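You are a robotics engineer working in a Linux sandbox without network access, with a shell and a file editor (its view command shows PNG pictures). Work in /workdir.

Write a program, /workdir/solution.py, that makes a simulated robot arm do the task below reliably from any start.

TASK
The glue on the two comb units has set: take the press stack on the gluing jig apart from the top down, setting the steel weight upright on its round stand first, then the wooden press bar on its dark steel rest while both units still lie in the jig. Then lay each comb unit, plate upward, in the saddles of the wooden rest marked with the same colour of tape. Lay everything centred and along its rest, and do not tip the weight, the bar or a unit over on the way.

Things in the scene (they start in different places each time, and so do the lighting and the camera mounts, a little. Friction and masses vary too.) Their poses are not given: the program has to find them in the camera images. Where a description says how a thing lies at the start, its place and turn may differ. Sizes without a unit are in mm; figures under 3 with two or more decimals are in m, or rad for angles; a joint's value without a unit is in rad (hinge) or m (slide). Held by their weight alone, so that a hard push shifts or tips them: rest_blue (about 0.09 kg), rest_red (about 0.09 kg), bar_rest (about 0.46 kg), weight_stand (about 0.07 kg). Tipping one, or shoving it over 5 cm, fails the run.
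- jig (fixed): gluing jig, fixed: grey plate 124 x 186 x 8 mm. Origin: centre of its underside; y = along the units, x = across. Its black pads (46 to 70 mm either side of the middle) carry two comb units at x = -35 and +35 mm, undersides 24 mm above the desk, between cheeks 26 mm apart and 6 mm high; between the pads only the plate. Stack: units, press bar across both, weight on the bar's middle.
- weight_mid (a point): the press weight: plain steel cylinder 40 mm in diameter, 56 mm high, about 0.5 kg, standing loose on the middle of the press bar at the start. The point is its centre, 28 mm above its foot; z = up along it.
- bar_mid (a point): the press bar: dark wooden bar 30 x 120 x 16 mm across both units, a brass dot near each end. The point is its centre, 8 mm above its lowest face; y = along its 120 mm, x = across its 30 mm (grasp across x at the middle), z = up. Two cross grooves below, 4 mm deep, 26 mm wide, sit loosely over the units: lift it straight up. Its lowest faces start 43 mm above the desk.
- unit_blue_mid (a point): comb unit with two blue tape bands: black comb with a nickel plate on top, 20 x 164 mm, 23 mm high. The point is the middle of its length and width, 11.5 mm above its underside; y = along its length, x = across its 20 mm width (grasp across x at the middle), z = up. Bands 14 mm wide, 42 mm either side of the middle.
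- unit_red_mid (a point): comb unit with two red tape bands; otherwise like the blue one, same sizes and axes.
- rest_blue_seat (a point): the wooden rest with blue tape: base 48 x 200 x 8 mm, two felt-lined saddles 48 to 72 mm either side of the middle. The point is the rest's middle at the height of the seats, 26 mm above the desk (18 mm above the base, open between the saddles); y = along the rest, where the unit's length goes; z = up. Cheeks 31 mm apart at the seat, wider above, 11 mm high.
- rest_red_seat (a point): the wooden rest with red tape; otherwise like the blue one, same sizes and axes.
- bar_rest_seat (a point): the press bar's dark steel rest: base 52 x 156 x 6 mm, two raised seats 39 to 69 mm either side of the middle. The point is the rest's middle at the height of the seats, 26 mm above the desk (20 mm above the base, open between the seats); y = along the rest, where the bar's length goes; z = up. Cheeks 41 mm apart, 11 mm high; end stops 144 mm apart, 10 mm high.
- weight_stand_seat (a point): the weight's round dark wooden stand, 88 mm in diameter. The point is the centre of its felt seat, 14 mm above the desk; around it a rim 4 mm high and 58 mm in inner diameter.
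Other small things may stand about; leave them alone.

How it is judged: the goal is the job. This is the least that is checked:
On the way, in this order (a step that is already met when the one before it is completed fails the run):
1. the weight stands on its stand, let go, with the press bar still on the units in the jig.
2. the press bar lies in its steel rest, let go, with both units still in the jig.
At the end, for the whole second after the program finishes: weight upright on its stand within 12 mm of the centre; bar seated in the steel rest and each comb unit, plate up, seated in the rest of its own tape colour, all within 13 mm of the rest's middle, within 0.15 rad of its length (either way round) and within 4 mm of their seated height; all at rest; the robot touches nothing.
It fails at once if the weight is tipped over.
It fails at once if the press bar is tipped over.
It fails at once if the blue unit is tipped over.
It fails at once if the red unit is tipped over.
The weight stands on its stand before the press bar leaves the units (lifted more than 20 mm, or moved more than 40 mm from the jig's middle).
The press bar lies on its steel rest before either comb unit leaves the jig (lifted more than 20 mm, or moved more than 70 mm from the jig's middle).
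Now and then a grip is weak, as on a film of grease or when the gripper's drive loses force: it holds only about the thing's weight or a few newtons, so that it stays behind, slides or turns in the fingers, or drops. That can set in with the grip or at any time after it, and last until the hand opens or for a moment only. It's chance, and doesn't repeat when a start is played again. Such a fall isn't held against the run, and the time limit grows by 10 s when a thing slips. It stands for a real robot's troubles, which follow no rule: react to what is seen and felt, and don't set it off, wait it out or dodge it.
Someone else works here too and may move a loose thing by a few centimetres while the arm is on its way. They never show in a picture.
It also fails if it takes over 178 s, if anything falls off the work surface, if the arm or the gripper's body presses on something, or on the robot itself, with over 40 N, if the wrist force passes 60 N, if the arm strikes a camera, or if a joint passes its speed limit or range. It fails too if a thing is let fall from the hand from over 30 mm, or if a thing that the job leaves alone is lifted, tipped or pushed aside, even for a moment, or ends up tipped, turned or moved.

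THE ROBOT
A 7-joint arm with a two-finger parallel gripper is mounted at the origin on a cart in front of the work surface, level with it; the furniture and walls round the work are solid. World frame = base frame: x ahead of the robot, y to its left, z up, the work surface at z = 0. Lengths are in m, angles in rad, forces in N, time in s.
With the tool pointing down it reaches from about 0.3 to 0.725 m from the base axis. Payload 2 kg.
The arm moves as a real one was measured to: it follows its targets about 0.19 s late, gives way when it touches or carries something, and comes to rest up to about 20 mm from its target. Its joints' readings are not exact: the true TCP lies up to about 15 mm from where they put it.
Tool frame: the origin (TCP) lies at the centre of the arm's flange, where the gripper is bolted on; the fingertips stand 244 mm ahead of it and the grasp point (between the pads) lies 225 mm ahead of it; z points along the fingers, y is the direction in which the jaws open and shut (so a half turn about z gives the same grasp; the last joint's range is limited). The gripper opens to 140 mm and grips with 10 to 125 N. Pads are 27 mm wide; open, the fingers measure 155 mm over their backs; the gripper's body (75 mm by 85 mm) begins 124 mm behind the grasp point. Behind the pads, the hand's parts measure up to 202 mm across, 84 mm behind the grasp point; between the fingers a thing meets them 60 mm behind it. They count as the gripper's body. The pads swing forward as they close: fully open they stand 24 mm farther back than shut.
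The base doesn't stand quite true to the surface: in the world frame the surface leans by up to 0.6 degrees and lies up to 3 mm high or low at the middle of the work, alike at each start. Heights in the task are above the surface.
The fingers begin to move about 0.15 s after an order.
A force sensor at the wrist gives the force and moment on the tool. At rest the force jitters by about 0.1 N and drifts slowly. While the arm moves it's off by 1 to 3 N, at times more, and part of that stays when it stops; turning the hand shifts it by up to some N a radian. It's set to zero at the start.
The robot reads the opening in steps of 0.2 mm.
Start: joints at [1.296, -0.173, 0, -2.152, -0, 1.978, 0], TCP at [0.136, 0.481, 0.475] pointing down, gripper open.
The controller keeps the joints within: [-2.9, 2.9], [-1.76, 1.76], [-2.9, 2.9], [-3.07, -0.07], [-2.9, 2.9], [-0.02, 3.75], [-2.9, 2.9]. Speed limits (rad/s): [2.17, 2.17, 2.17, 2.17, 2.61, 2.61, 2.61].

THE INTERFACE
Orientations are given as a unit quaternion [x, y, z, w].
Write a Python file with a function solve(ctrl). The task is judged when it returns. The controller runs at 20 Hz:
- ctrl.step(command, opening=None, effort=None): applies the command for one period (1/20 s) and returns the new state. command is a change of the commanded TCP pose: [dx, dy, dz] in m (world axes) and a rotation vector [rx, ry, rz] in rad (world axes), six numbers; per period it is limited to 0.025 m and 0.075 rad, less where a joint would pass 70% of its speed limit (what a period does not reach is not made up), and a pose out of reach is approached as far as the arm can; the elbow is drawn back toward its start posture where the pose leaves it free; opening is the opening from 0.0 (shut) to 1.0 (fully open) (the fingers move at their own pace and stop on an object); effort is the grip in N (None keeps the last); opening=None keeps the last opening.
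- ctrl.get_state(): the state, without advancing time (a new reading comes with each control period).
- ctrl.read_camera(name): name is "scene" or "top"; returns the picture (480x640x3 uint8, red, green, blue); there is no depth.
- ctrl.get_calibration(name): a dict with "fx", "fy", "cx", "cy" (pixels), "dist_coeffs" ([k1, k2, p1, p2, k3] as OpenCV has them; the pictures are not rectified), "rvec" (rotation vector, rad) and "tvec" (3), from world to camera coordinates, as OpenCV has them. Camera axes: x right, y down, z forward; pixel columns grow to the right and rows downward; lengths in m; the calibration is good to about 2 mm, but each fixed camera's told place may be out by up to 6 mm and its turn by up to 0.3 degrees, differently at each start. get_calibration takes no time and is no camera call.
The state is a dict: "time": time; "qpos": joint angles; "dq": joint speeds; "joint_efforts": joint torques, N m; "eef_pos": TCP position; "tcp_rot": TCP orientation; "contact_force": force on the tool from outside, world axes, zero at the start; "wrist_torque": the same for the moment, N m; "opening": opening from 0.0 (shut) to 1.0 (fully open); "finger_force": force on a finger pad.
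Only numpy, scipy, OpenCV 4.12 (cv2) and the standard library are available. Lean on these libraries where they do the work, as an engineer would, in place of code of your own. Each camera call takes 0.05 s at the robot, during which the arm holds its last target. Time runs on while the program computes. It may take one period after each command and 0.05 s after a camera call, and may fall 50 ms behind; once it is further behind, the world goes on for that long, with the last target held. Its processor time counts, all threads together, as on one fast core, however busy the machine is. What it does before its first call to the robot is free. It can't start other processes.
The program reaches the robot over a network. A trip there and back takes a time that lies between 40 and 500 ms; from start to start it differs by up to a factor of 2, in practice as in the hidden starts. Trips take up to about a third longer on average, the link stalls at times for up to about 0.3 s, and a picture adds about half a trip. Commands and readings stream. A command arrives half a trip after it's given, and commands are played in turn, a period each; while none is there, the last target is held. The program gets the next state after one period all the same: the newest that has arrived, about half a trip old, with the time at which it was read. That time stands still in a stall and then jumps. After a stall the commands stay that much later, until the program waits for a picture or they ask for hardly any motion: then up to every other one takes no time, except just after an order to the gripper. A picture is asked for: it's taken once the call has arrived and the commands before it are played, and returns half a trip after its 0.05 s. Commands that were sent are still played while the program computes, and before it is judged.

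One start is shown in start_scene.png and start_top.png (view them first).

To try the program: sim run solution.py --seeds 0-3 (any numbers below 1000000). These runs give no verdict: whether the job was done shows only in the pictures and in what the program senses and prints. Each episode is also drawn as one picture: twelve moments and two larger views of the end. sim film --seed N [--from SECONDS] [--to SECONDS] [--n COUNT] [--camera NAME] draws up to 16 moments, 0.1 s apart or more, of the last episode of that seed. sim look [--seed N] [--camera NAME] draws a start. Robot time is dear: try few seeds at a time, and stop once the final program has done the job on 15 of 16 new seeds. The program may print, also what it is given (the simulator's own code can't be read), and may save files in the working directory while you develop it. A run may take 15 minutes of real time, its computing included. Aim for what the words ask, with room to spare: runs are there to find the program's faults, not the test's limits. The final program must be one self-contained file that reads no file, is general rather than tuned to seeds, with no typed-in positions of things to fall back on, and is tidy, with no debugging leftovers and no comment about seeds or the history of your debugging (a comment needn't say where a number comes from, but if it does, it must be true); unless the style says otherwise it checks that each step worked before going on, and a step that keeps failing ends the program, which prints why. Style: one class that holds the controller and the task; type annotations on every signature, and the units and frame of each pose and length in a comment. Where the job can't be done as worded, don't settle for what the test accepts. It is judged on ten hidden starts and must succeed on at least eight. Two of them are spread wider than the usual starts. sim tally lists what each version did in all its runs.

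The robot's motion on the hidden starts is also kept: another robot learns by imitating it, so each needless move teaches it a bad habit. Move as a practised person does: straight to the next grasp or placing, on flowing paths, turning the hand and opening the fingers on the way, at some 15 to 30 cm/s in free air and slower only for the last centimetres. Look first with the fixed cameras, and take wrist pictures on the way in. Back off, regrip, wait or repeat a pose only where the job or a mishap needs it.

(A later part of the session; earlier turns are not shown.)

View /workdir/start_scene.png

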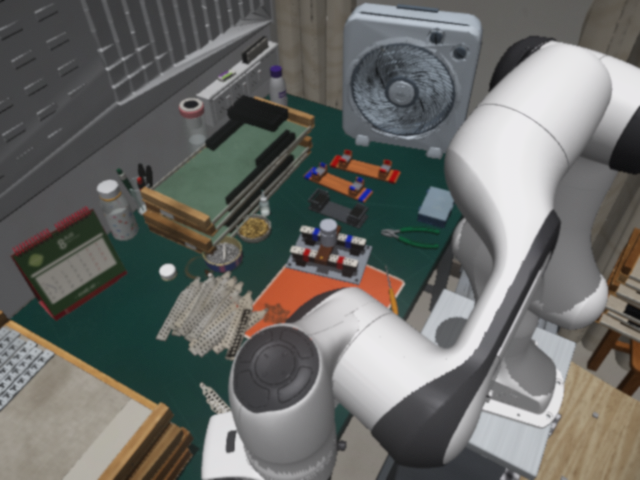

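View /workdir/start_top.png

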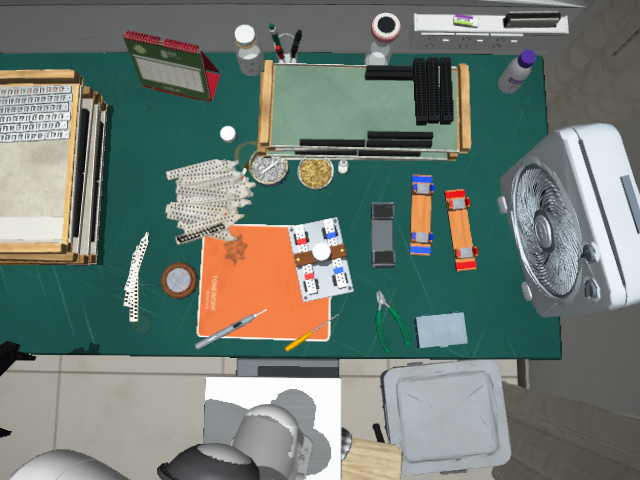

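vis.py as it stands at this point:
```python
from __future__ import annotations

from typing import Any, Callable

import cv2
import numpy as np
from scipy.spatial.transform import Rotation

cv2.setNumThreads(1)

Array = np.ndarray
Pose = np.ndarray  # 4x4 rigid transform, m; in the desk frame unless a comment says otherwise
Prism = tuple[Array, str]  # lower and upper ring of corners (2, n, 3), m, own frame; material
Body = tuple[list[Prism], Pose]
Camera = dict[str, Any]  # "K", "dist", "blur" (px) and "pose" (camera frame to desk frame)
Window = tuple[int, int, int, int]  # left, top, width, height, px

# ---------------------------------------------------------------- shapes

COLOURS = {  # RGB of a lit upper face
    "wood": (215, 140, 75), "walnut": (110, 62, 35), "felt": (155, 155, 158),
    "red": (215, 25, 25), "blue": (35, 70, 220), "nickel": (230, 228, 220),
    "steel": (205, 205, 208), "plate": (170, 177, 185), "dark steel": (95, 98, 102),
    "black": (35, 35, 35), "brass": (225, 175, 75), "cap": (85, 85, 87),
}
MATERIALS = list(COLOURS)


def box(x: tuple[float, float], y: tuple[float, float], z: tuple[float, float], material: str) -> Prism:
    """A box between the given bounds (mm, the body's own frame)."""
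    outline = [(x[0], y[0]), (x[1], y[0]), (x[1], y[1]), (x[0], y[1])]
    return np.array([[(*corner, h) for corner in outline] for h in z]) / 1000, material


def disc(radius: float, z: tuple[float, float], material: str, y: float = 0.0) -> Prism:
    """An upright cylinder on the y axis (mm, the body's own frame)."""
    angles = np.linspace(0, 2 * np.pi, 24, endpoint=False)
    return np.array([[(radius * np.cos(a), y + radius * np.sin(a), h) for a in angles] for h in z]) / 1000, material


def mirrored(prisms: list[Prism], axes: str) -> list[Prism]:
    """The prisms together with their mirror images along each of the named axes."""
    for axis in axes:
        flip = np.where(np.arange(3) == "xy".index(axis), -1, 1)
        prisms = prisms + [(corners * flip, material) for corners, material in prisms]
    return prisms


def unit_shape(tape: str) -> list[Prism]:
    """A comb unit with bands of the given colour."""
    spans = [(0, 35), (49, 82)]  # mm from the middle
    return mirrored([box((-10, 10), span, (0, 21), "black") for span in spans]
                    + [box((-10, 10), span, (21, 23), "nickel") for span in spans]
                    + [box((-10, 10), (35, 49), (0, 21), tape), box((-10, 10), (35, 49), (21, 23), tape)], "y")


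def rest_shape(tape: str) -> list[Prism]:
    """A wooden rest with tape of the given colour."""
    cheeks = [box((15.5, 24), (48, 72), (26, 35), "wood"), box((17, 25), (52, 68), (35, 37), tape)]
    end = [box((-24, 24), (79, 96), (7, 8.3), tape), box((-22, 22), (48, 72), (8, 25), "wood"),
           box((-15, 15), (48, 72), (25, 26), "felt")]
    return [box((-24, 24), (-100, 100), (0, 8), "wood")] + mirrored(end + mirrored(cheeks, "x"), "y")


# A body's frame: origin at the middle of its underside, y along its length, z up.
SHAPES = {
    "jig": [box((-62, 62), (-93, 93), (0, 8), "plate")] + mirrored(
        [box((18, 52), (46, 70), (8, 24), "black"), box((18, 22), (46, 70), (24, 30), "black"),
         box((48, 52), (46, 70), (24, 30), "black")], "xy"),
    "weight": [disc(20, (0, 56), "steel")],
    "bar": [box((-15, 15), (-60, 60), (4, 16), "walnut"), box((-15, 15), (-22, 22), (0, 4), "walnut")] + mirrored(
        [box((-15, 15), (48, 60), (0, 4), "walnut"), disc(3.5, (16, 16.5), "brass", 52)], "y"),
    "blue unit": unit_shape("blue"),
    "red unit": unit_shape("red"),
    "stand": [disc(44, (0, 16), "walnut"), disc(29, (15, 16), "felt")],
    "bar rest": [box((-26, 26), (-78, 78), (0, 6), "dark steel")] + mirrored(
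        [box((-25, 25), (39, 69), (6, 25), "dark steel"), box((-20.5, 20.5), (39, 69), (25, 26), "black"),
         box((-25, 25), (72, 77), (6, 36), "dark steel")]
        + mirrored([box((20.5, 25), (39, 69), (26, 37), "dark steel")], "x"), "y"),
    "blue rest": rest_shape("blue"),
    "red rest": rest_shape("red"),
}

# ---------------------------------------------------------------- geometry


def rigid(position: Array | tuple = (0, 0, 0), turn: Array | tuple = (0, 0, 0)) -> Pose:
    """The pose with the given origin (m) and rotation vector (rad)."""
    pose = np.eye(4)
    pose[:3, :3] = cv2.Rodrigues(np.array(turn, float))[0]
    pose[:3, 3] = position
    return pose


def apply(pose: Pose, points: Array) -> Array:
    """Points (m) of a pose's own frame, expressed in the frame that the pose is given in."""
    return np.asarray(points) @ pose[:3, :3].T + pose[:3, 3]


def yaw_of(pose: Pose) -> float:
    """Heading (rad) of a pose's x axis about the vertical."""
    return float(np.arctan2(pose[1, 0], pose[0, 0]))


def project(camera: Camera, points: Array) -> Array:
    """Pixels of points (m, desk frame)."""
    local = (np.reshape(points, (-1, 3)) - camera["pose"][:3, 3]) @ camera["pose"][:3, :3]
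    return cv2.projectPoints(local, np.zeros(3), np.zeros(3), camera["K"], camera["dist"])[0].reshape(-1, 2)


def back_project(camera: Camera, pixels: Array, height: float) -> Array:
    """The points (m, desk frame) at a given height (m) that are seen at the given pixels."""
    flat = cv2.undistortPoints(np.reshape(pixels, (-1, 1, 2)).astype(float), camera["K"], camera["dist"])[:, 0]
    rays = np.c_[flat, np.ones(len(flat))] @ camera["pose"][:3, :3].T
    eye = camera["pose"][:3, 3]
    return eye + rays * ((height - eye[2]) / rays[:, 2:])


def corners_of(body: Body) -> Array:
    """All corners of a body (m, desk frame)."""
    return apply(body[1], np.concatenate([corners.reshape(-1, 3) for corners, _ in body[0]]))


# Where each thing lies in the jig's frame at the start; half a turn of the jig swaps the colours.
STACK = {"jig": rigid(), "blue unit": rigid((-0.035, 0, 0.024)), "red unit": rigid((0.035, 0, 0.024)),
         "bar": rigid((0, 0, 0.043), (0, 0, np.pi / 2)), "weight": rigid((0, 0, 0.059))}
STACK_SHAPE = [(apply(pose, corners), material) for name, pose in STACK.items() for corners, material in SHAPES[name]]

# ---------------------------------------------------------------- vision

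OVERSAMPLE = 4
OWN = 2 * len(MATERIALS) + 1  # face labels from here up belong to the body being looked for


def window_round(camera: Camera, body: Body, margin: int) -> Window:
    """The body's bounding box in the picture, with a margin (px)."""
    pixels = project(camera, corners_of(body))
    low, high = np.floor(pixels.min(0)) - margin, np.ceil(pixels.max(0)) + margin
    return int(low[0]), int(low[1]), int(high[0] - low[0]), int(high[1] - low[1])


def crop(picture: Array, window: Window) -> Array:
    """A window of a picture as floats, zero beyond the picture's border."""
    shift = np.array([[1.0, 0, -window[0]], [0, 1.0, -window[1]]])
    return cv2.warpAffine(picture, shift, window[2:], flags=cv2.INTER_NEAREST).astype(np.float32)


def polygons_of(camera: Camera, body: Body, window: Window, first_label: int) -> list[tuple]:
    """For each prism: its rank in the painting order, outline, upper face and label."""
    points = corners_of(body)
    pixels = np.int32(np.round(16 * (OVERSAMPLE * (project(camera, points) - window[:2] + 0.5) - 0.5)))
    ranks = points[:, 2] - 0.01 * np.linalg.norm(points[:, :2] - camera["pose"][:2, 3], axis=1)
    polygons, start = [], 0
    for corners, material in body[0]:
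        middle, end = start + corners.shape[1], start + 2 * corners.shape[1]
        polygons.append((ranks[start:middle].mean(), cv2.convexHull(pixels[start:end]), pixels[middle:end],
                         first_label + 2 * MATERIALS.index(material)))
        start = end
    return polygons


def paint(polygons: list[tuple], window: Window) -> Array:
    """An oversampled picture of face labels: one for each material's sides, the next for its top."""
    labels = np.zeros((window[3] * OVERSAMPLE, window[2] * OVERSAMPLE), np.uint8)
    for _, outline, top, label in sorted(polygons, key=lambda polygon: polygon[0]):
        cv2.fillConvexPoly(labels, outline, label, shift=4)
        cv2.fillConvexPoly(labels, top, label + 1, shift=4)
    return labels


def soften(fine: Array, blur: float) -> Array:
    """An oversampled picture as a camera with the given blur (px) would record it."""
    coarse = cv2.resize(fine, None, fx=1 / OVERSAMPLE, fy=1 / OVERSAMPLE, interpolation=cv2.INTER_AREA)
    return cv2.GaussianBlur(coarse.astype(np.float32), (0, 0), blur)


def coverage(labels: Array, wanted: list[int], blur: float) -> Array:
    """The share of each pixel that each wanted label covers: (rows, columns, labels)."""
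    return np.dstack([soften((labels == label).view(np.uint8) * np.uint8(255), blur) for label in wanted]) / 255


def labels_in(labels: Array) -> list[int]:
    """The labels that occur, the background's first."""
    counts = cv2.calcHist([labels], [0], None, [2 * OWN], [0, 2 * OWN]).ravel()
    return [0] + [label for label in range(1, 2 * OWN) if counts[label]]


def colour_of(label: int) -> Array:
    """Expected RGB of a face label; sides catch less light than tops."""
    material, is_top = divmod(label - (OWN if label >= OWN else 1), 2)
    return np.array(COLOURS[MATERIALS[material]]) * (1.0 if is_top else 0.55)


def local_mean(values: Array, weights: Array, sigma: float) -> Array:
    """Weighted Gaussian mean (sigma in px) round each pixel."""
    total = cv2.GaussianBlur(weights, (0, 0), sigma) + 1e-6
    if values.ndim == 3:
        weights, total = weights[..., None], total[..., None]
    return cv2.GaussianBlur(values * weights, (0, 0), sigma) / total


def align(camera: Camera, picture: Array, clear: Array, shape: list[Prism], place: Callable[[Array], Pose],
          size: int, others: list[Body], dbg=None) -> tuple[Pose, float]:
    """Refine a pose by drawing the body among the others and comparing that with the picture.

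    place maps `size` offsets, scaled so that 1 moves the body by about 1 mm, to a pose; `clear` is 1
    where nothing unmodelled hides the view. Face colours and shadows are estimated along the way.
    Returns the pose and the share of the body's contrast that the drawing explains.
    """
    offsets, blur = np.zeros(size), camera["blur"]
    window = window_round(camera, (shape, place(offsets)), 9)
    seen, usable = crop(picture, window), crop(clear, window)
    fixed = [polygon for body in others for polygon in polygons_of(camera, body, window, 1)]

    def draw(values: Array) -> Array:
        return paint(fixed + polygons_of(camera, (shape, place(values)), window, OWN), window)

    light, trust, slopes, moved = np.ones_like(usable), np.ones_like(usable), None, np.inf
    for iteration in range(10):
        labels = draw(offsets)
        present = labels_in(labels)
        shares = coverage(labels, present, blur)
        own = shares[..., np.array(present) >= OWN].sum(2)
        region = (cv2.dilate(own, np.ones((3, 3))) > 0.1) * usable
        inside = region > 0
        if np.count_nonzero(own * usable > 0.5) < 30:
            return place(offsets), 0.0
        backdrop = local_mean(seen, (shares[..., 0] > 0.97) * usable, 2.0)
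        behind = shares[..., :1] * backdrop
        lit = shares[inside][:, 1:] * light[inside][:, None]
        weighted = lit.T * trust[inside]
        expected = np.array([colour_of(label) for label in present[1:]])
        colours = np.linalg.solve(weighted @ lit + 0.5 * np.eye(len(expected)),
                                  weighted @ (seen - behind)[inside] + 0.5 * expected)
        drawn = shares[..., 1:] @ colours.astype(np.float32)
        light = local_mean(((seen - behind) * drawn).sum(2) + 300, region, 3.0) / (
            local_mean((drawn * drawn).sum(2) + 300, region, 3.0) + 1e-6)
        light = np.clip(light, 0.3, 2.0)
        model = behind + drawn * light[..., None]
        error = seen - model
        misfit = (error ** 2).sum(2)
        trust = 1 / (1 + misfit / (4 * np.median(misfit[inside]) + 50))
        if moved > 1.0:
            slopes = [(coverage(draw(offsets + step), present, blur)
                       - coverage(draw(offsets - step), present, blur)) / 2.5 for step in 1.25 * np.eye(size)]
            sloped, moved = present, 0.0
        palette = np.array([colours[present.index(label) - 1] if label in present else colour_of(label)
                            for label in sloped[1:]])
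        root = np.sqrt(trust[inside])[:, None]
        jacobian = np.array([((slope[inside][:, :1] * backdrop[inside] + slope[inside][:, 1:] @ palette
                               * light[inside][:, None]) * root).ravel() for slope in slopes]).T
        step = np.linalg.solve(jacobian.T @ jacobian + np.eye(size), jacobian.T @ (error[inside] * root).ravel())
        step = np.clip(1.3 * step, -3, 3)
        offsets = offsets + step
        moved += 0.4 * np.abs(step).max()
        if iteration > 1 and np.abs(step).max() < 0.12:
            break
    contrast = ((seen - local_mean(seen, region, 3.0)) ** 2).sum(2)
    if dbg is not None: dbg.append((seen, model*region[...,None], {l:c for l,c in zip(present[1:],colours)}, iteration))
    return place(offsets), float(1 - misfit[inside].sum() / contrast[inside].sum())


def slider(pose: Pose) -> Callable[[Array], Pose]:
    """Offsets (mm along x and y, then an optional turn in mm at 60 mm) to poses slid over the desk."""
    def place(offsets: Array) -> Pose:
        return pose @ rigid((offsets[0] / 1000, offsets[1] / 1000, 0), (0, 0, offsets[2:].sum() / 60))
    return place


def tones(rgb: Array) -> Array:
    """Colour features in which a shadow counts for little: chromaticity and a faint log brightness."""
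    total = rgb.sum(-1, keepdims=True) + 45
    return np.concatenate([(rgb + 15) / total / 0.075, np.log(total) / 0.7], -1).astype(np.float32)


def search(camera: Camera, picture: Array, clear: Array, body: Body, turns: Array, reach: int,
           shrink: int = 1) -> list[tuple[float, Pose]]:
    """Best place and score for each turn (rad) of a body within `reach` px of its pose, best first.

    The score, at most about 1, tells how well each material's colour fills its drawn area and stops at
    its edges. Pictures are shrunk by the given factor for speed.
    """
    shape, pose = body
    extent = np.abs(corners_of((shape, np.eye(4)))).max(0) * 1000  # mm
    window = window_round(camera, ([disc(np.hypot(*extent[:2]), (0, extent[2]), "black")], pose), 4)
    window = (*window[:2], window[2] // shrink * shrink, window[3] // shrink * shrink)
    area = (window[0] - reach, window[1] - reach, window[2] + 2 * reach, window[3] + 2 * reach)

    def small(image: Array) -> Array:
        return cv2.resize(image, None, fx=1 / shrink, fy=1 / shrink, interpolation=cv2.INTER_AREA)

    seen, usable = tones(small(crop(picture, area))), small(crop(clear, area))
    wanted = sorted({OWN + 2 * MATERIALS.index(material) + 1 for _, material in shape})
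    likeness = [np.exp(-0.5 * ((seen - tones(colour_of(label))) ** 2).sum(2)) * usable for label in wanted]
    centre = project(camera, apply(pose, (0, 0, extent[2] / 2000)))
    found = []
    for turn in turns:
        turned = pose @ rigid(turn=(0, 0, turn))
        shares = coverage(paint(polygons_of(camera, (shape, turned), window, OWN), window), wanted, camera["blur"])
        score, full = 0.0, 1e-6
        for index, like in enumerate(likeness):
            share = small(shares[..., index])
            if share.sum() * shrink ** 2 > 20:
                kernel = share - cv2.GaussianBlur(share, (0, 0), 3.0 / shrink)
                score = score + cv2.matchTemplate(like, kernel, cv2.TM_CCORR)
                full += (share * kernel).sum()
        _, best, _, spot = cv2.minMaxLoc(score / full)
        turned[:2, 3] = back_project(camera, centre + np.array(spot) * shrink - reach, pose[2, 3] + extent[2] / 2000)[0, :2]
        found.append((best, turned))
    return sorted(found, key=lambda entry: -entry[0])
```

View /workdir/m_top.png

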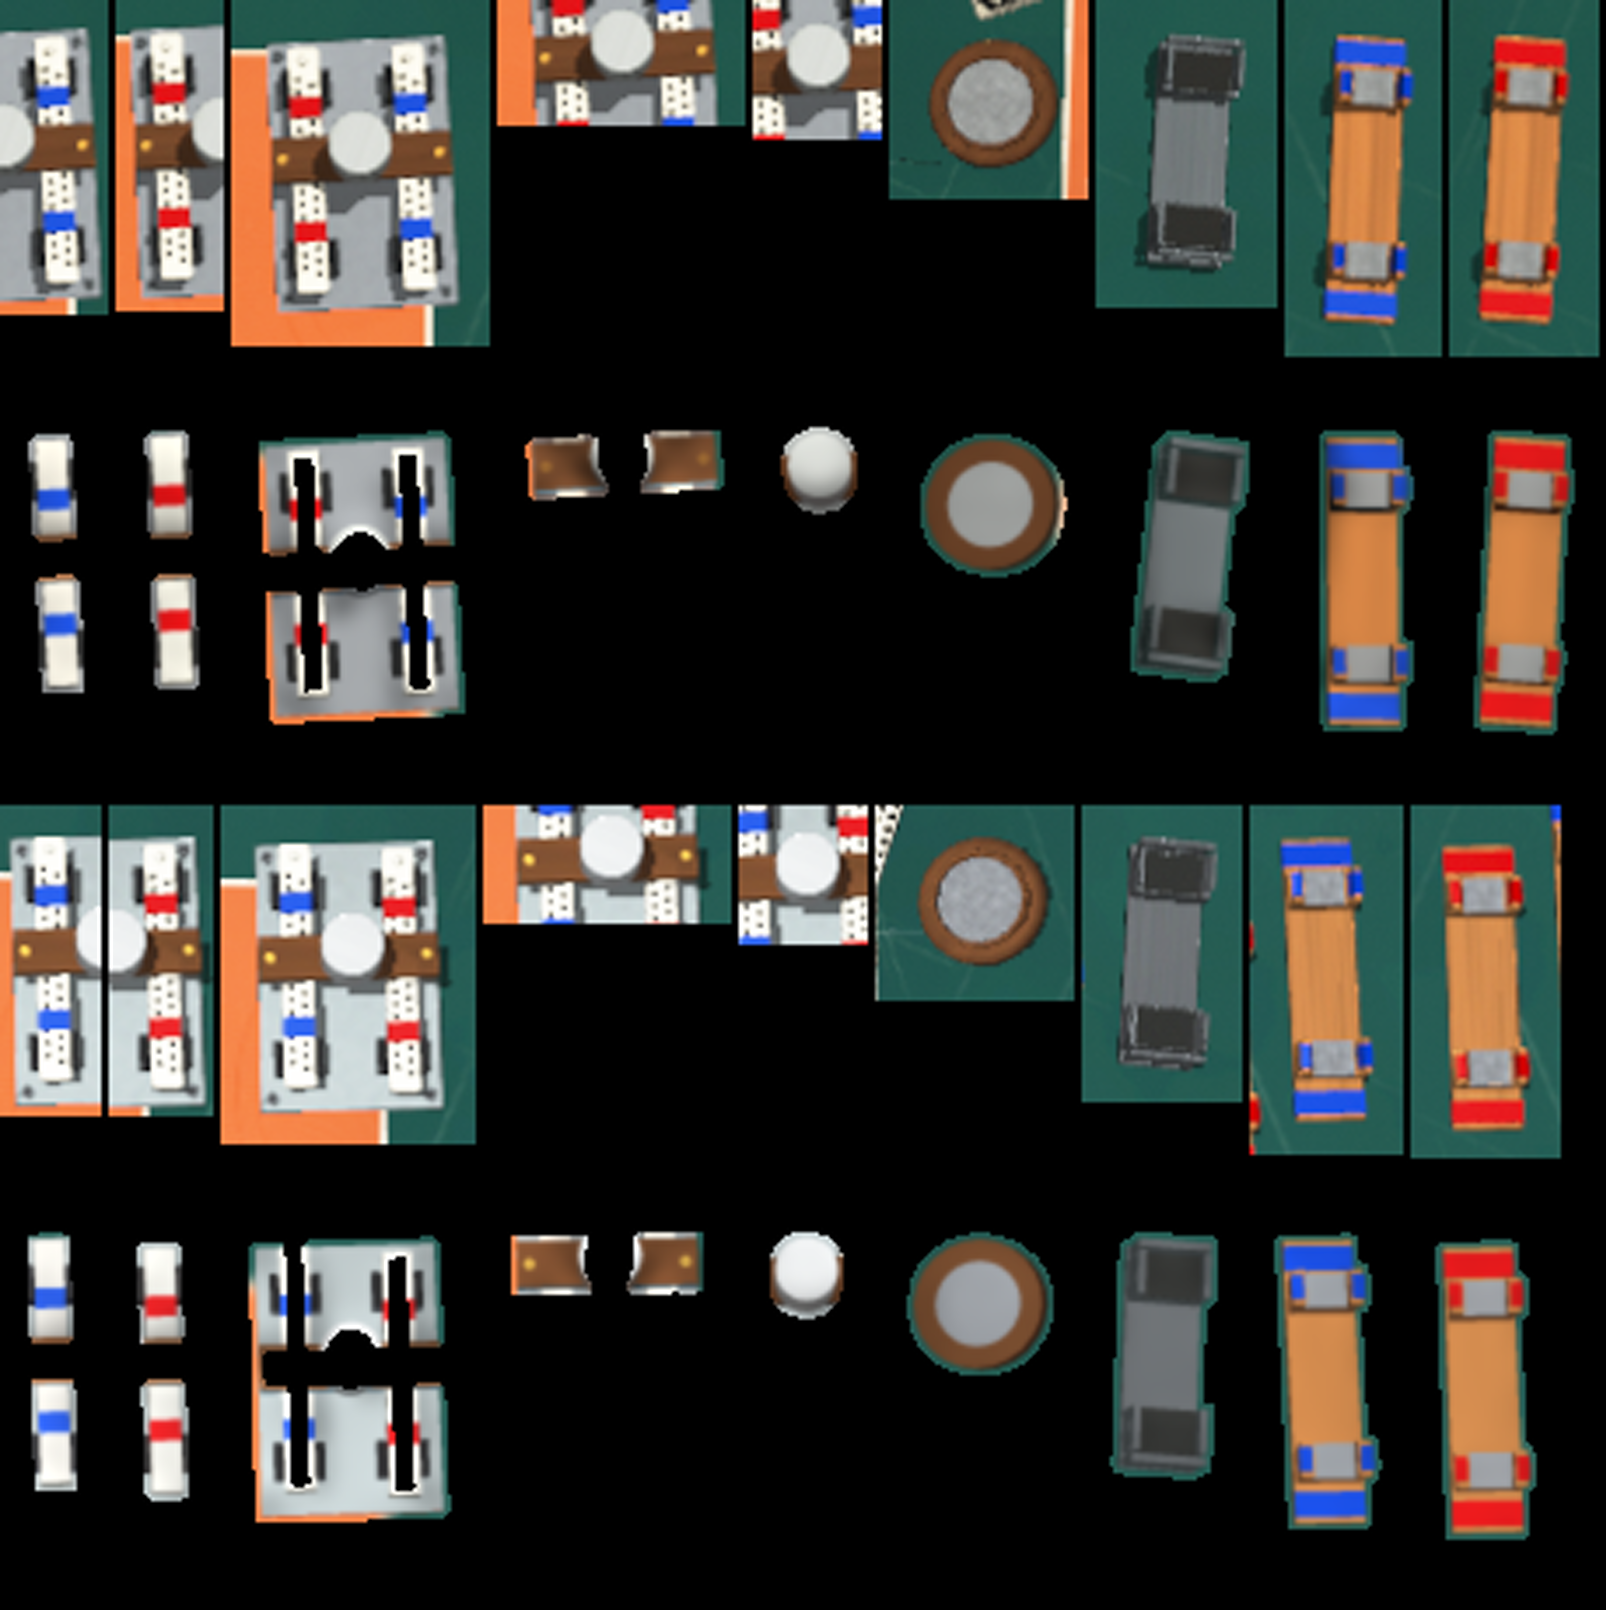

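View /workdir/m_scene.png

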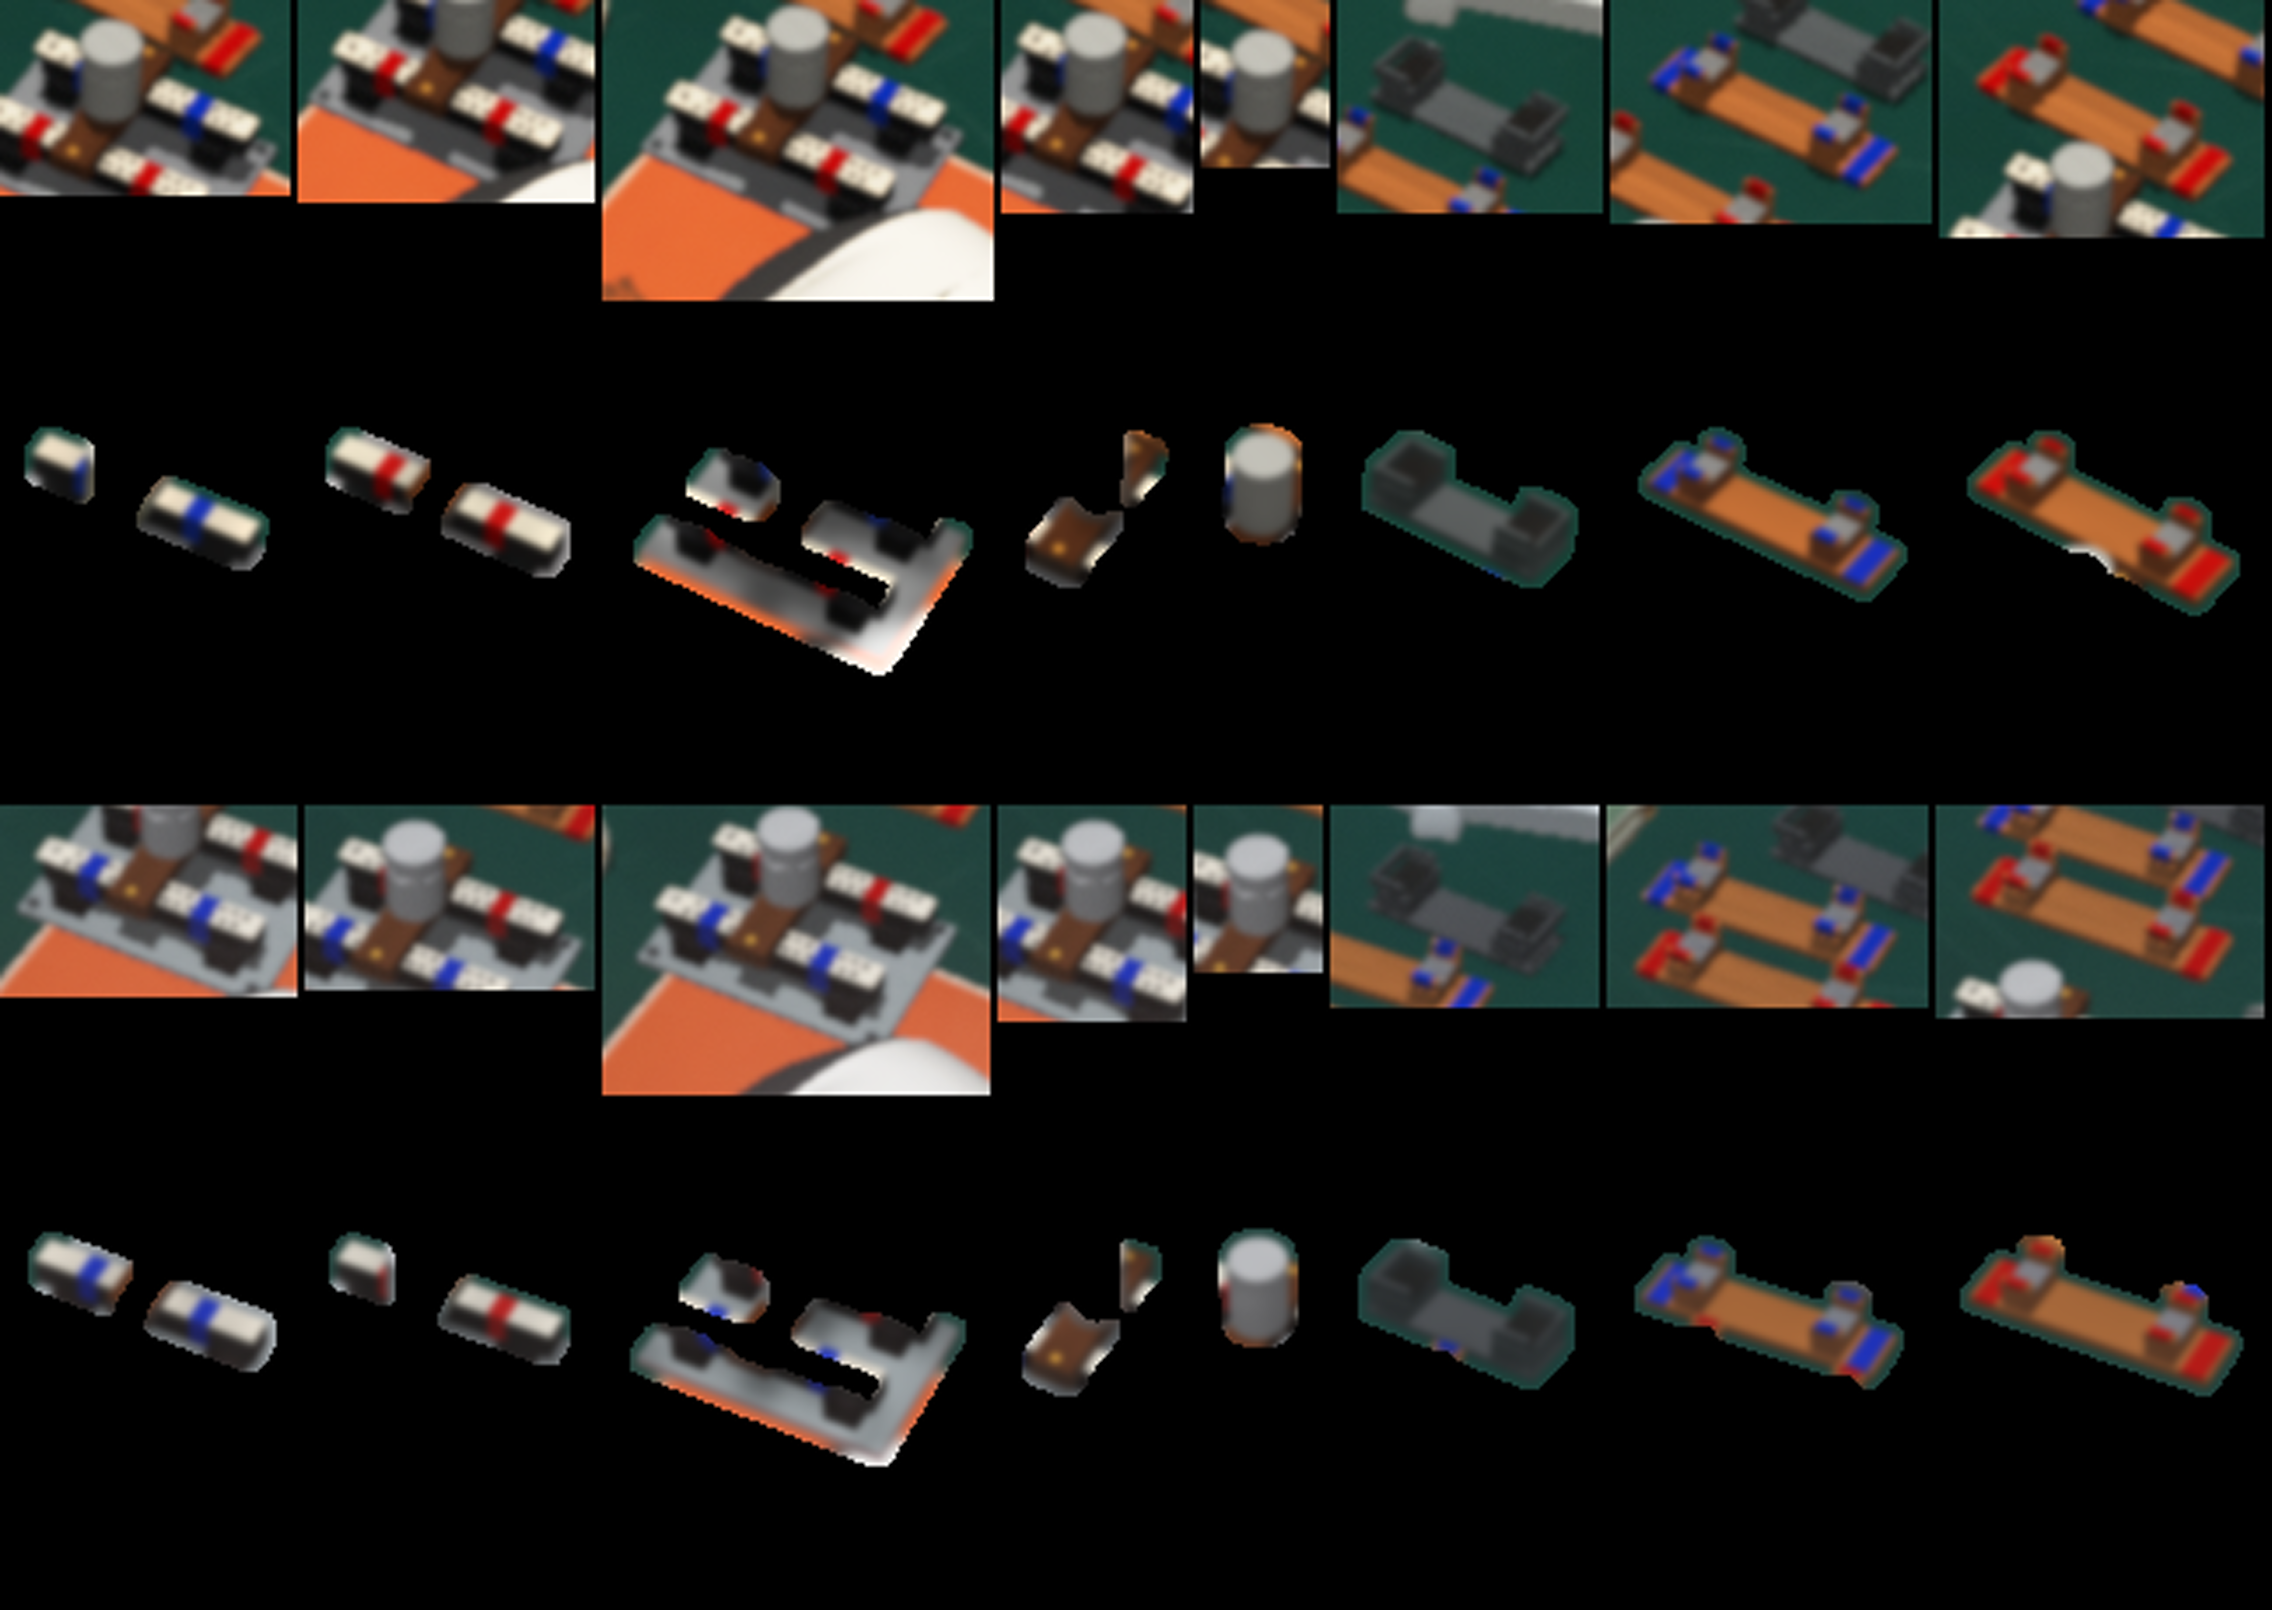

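```bash
cd /workdir; python3 - <<'E'
s=open('vis.py').read()
a=s.index("def align(");b=s.index("def slider(")
s=s[:a]+'''def align(camera: Camera, picture: Array, clear: Array, shape: list[Prism], place: Callable[[Array], Pose],
          size: int, others: list[Body], dbg=None, stages=(True,False)) -> tuple[Pose, float]:
    """Refine a pose by drawing the body among the others and comparing that with the picture.

    `place` maps `size` offsets, scaled so that 1 moves the body by about 1 mm, to a pose; `clear` is 1
    where nothing unmodelled hides the view. Face colours and shadows are estimated along the way.
    Returns the pose and the share of the contrast round the body that the drawing explains.
    """
    offsets = np.zeros(size)
    window = window_round(camera, (shape, place(offsets)), 10)
    sharp, usable = crop(picture, window), crop(clear, window)
    fixed = [polygon for body in others for polygon in polygons_of(camera, body, window, 1)]

    def draw(values: Array) -> Array:
        return paint(fixed + polygons_of(camera, (shape, place(values)), window, OWN), window)

    light = np.ones_like(usable)
    for rough in stages:  # a blurred pass that pulls in from afar, then a sharp one
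        seen = cv2.GaussianBlur(sharp, (0, 0), 1.3) if rough else sharp
        blur = np.hypot(camera["blur"], 1.3 * rough)
        gap = np.ones((7, 7) if rough else (3, 3))
        trust, slopes = np.ones_like(usable), []
        for _ in range(6):
            labels = draw(offsets)
            present = labels_in(labels)
            shares = coverage(labels, present, blur)
            own = shares[..., np.array(present) >= OWN].sum(2)
            region = (cv2.dilate(own, np.ones((3, 3))) > 0.1) * usable
            inside = region > 0
            if np.count_nonzero(own * usable > 0.5) < 30:
                return place(offsets), 0.0

            # Explain the picture as the surroundings continued behind the bodies, plus lit faces.
            bare = cv2.erode(shares[..., 0], gap) > (0.5 if rough else 0.8)
            backdrop = local_mean(sharp, bare * usable, 3.0 if rough else 2.0)
            front = seen - shares[..., :1] * backdrop
            lit = shares[inside][:, 1:] * light[inside][:, None]
            weighted = lit.T * trust[inside]
            palette = FACE_COLOURS.copy()
            palette[present[1:]] = np.linalg.solve(weighted @ lit + np.eye(len(weighted)),
                                                   weighted @ front[inside] + FACE_COLOURS[present[1:]])
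            drawn = shares[..., 1:] @ palette[present[1:]]
            light = np.clip(local_mean((front * drawn).sum(2) + 300, region, 4.0)
                            / (local_mean((drawn * drawn).sum(2) + 300, region, 4.0) + 1e-6), 0.3, 2.0)
            error = (front - drawn * light[..., None])[inside]
            misfit = (error ** 2).sum(1)
            trust[inside] = 1 / (1 + misfit / (6 * np.median(misfit) + 100))

            # One Gauss-Newton step.
            if not slopes:
                sloped = present
                slopes = [(coverage(draw(offsets + nudge), sloped, blur)
                           - coverage(draw(offsets - nudge), sloped, blur)) / 2.5 for nudge in 1.25 * np.eye(size)]
            root = np.sqrt(trust[inside])[:, None]
            jacobian = np.array([((slope[inside][:, :1] * backdrop[inside] + slope[inside][:, 1:]
                                   @ palette[sloped[1:]] * light[inside][:, None]) * root).ravel() for slope in slopes])
            step = np.linalg.solve(jacobian @ jacobian.T + np.eye(size), jacobian @ (error * root).ravel())
            offsets = offsets + np.clip(1.3 * step, -4, 4)
            if np.abs(step).max() < (0.3 if rough else 0.08):
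                break
    contrast = ((seen - local_mean(seen, region, 4.0))[inside] ** 2).sum()
    if dbg is not None: dbg.append((seen, (seen-front+drawn*light[...,None])*region[...,None], {l:palette[l] for l in present[1:]}, _))
    return place(offsets), float(1 - misfit.sum() / contrast)


'''+s[b:]
a=s.index("def colour_of(");b=s.index("def local_mean(")
s=s[:a]+s[b:]
s=s.replace("colour_of(label)","FACE_COLOURS[label]")
s=s.replace('''looked for
''','''looked for
# Expected RGB of each face label; sides catch less light than tops.
FACE_COLOURS = np.float32([(0, 0, 0)] + 2 * [np.multiply(rgb, lit) for rgb in COLOURS.values() for lit in (0.45, 1)])
''',1)
s=s.replace('''                score = score + cv2.matchTemplate(like, kernel, cv2.TM_CCORR)
                full += (share * kernel).sum()
''','''                weight = np.sqrt((share * kernel).sum())  # small patches such as tape must count too
                score = score + cv2.matchTemplate(like, kernel, cv2.TM_CCORR) / weight
                full += weight
''')
a=s.index('    "wood": (215');b=s.index("}\nMATERIALS")
s=s[:a]+'''    "wood": (200, 130, 68), "walnut": (110, 65, 40), "felt": (162, 165, 174),
    "red": (215, 30, 28), "blue": (40, 72, 215), "nickel": (235, 232, 224),
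    "steel": (215, 217, 218), "plate": (168, 174, 177), "dark steel": (92, 96, 101),
    "black": (44, 44, 44), "brass": (225, 185, 75), "cap": (85, 85, 87),
'''+s[b:]
s=s.replace('disc(44, (0, 16), "walnut"), disc(29, (15, 16), "felt")','disc(44, (0, 16), "walnut"), disc(29, (15, 16), "felt")')
open('vis.py','w').write(s)
E
export OMP_NUM_THREADS=1 OPENBLAS_NUM_THREADS=1; python3 t1.py | grep -v "^('"
```

```text
top 0.69(1) 0.73(1) 0.76(0) 0.73(3) 0.82(4) 0.68(2) 0.45(2) 0.84(2) 0.89(1)
scene 0.92(1) 0.90(2) 0.65(1) 0.93(3) 0.96(1) 0.74(1) 0.92(1) 0.95(1)
data/0_80848.json  0.91/0.00 0.45/0.26 0.67/0.26 0.72/0.26 0.61/0.15 0.25 0.56
   [([ 6.8, -2.8,  0.2]), ([ 6.6, -2.7,  0.2]), ([ 6.5, -4.6,  0.1]), ([ 7.5, -3. ,  0.3]), ([ 7.6, -2.1,  0. ]), ([6.7, 0.1, 1.3]), ([ 6.4, -0.3,  0.1]), ([ 6.1, -1.2,  0.2])]
top 0.70(1) 0.69(1) 0.75(1) 0.73(4) 0.82(4) 0.87(1) 0.60(2) 0.84(0) 0.90(0)
scene 0.90(2) 0.93(1) 0.75(0) 0.90(3) 0.95(1) 0.60(2) 0.91(1) 0.95(2)
data/0_80846.json  0.89/0.00 0.46/0.29 0.63/0.19 0.73/0.21 0.50/0.10 0.24 0.58
   [([-11.4,   0. ,   0. ]), ([-11.4,   0.2,   0.4]), ([-10.9,  -1.9,   0.2]), ([-10.7,   0.5,   0.6]), ([-11.,  -1.,   0.]), ([-13. ,   4. ,  -0.1]), ([-12.7,   3.5,   0.5]), ([-12.5,   2.1,   0.5])]
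top 0.78(1) 0.79(0) 0.70(1) 0.71(2) 0.86(1) 0.81(0) 0.62(1) 0.81(1) 0.82(1)
scene 0.78(3) 0.87(4) 0.58(5) 0.84(4) 0.88(5) 0.70(2) 0.86(1) 0.90(0)
data/2_97700.json  0.98/0.00 0.49/0.26 0.56/0.20 0.52/0.17 0.52/0.11 0.26 0.60
   [([-8.9,  9.9,  0.5]), ([-9.2,  9.4,  0.5]), ([-11. ,  14. ,   0.4]), ([-9.2,  8.3,  1. ]), ([-8.3,  9.1,  0. ]), ([-10.3,  12.9,   0.3]), ([-10.2,  14. ,   0.5]), ([-9.4, 16.1,  0.4])]
top 0.79(2) 0.79(2) 0.81(0) 0.73(3) 0.89(0) 0.57(1) 0.71(4) 0.86(0) 0.88(2)
scene 0.93(0) 0.90(3) 0.58(1) 0.87(2) 0.94(0) 0.78(1) 0.93(1) 0.96(1)
data/2_97943.json  0.85/0.00 0.46/0.28 0.66/0.52 0.64/0.37 0.39/0.10 0.28 0.56
   [([ 4.5,  3.3, -0.3]), ([ 4.3,  3.9, -0. ]), ([5.1, 1.2, 0. ]), ([5.1, 4.5, 0.7]), ([4.4, 2.8, 0. ]), ([ 4.7,  3.4, -0.3]), ([4.2, 3.7, 0.1]), ([4.1, 3.6, 0.2])]
top 0.73(1) 0.76(1) 0.77(0) 0.75(3) 0.93(5) 0.83(1) 0.55(3) 0.82(2) 0.86(1)
scene 0.44(4) 0.74(1) 0.28(3) 0.83(1) 0.86(1) 0.71(2) 0.93(1) 0.94(1)
data/2_97871.json  0.91/0.00 0.45/0.30 0.60/0.56 0.69/0.44 0.35/0.11 0.26 0.65
   [([ 6.8,  0.4, -2. ]), ([ 8. , -2.1,  0.7]), ([ 8.4, -2.4,  0.5]), ([ 7.8, -1.8,  1.3]), ([ 7.3, -1.5,  0. ]), ([ 9.2, -1.2,  0.7]), ([ 9.5, -1.9,  0.9]), ([ 8. , -1. ,  0.7])]
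top 0.79(1) 0.77(1) 0.82(0) 0.61(1) 0.92(3) 0.83(3) 0.54(2) 0.85(1) 0.88(1)
scene 0.94(1) 0.89(0) 0.80(3) 0.85(3) 0.93(1) 0.83(1) 0.93(1) 0.96(1)
data/2_97958.json  0.95/0.00 0.45/0.26 0.57/0.50 0.67/0.44 0.44/0.13 0.28 0.60
   [([ 6.3, -2.3,  0.6]), ([ 5.8, -1.7,  0.6]), ([ 6.1, -3.4,  0.7]), ([ 6.5, -2.5,  1.4]), ([ 6. , -2.9,  0. ]), ([ 9.5, -3.5,  1.1]), ([ 7.1, -2.4,  1. ]), ([ 7.9, -3.8,  0.9])]
top 0.69(1) 0.77(1) 0.82(0) 0.67(2) 0.91(4) 0.87(0) 0.51(2) 0.86(1) 0.87(2)
scene 0.86(2) 0.91(1) 0.67(2) 0.91(3) 0.97(1) 0.77(2) 0.93(1) 0.97(0)
data/6_3356.json  0.94/0.00 0.47/0.21 0.56/0.38 0.67/0.38 0.39/0.10 0.27 0.56
   [([ 6.6,  1. , -0.1]), ([ 7. ,  0.8, -0.1]), ([ 7.2, -0.5,  0.3]), ([6.9, 1.5, 0.8]), ([7.4, 0. , 0. ]), ([6.9, 1.8, 0.3]), ([6.1, 1.8, 0.3]), ([6. , 2. , 0.4])]
top 0.77(2) 0.81(0) 0.86(0) 0.74(1) 0.92(1) 0.85(0) 0.64(3) 0.84(3) 0.88(0)
scene 0.93(1) 0.89(2) 0.64(3) 0.87(3) 0.96(0) 0.84(1) 0.95(1) 0.96(0)
data/6_4341.json  0.96/0.00 0.54/0.25 0.65/0.19 0.76/0.19 0.50/0.11 0.25 0.54
   [([-8.3,  2.5, -0. ]), ([-7.5,  3.1, -0. ]), ([-7. ,  0.7, -0.1]), ([-7.3,  2.4,  0.1]), ([-7.6,  2.6,  0. ]), ([-10.5,   4.1,   0.3]), ([-10.4,   5.9,   0.3]), ([-9.7,  4.4,  0.2])]
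top 0.77(1) 0.79(1) 0.80(1) 0.63(1) 0.89(2) 0.76(1) 0.42(2) 0.82(4) 0.86(1)
scene 0.89(2) 0.91(2) 0.53(5) 0.85(2) 0.96(2) 0.67(4) 0.94(0) 0.94(1)
data/6_5227.json  0.93/0.00 0.55/0.29 0.63/0.17 0.59/0.19 0.47/0.10 0.27 0.54
   [([-10.5,   1.9,  -0. ]), ([-9.9,  2.4,  0.1]), ([-10. ,  -0.6,  -0.6]), ([-9.6,  2.3,  0.9]), ([-10.3,   1.6,   0. ]), ([-8.6,  4.7, -0.5]), ([-10.4,   6.3,   0.4]), ([-10.4,   4.1,   0.4])]
top 0.78(1) 0.80(1) 0.80(1) 0.68(2) 0.88(3) 0.87(1) 0.58(3) 0.82(0) 0.90(0)
scene 0.93(0) 0.53(1) 0.28(3) 0.88(3) 0.94(1) 0.84(1) 0.93(0) 0.96(0)
data/6_5214.json  0.94/0.00 0.46/0.27 0.66/0.19 0.63/0.18 0.39/0.13 0.27 0.54
   [([ 8.7, -2.4, -0.1]), ([ 9.5, -1.2, -0.2]), ([ 9.9, -3.3, -0.5]), ([ 9.9, -1.5,  1.4]), ([ 9.2, -2.8,  0. ]), ([ 9.5, -2.6, -0.7]), ([ 9.9, -3.5,  0.2]), ([ 9.3, -2.6,  0.2])]
top 0.70(1) 0.70(1) 0.72(1) 0.51(3) 0.91(3) 0.69(1) 0.71(5) 0.81(2) 0.88(1)
scene 0.95(0) 0.49(1) 0.39(2) 0.91(1) 0.96(1) 0.88(2) 0.93(1) 0.95(0)
data/8_9351.json  0.88/0.00 0.44/0.22 0.61/0.18 0.76/0.19 0.35/0.11 0.26 0.55
   [([ 0.2, -0.4,  0.1]), ([ 0.6,  0.8, -1. ]), ([ 1.7, -2.5, -0.3]), ([ 0.3, -0.3, -0.6]), ([ 0.5, -0.4,  0. ]), ([0.8, 0.5, 0.2]), ([-0.7,  1. ,  0.3]), ([-0.2,  0.6,  0.2])]
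top 0.75(0) 0.79(0) 0.80(1) 0.60(0) 0.88(2) 0.66(1) 0.50(2) 0.75(3) 0.79(2)
scene 0.74(1) 0.64(1) 0.28(4) 0.78(2) 0.86(2) 0.66(2)
data/10_11424.json  0.93/0.00 0.49/0.27 0.59/0.56 0.70/0.46 0.46/0.11 0.24 0.55
   [([ 4.3, -1.7,  0.6]), ([ 4.3, -0.8,  0.6]), ([ 4.9, -1.5, -0.3]), ([ 4.1, -0.6,  0.9]), ([ 4.2, -1. ,  0. ]), ([ 5.3, -0.4,  0.6]), ([4.6, 3.2, 0. ]), ([3.2, 1.8, 0.1])]
top 0.78(1) 0.74(0) 0.85(1) 0.70(2) 0.91(3) 0.73(1) 0.59(1) 0.85(2) 0.86(2)
scene 0.94(0) 0.91(0) 0.76(3) 0.91(1) 0.95(1) 0.80(2) 0.93(1) 0.94(0)
data/10_11825.json  0.90/0.00 0.52/0.29 0.56/0.20 0.54/0.21 0.50/0.13 0.27 0.55
   [([ 0.7, -7.6,  0.2]), ([ 0.6, -7.3,  0.2]), ([ 1.1, -8. ,  0.1]), ([ 1.7, -6.9,  0.8]), ([ 1. , -7.1,  0. ]), ([ 2.2, -8.8,  1.1]), ([ 1.5, -7.3,  0.4]), ([ 0.8, -7.2,  0.3])]
top 0.78(0) 0.82(1) 0.85(0) 0.74(2) 0.94(5) 0.86(1) 0.62(2) 0.86(1) 0.88(2)
scene 0.76(2) 0.88(1) 0.54(1) 0.82(3) 0.97(1) 0.80(1) 0.94(0) 0.96(0)
data/10_12005.json  0.89/0.00 0.44/0.20 0.76/0.52 0.60/0.58 0.38/0.10 0.28 0.53
   [([-5.8, -4.5,  0.1]), ([-5.9, -4.5, -0.2]), ([-5.2, -6.1, -0.1]), ([-6. , -4. ,  0.2]), ([-5.8, -5. ,  0. ]), ([-6.6, -3.6,  0.4]), ([-6.5, -3.3,  0.2]), ([-6.5, -3.9,  0.1])]
```

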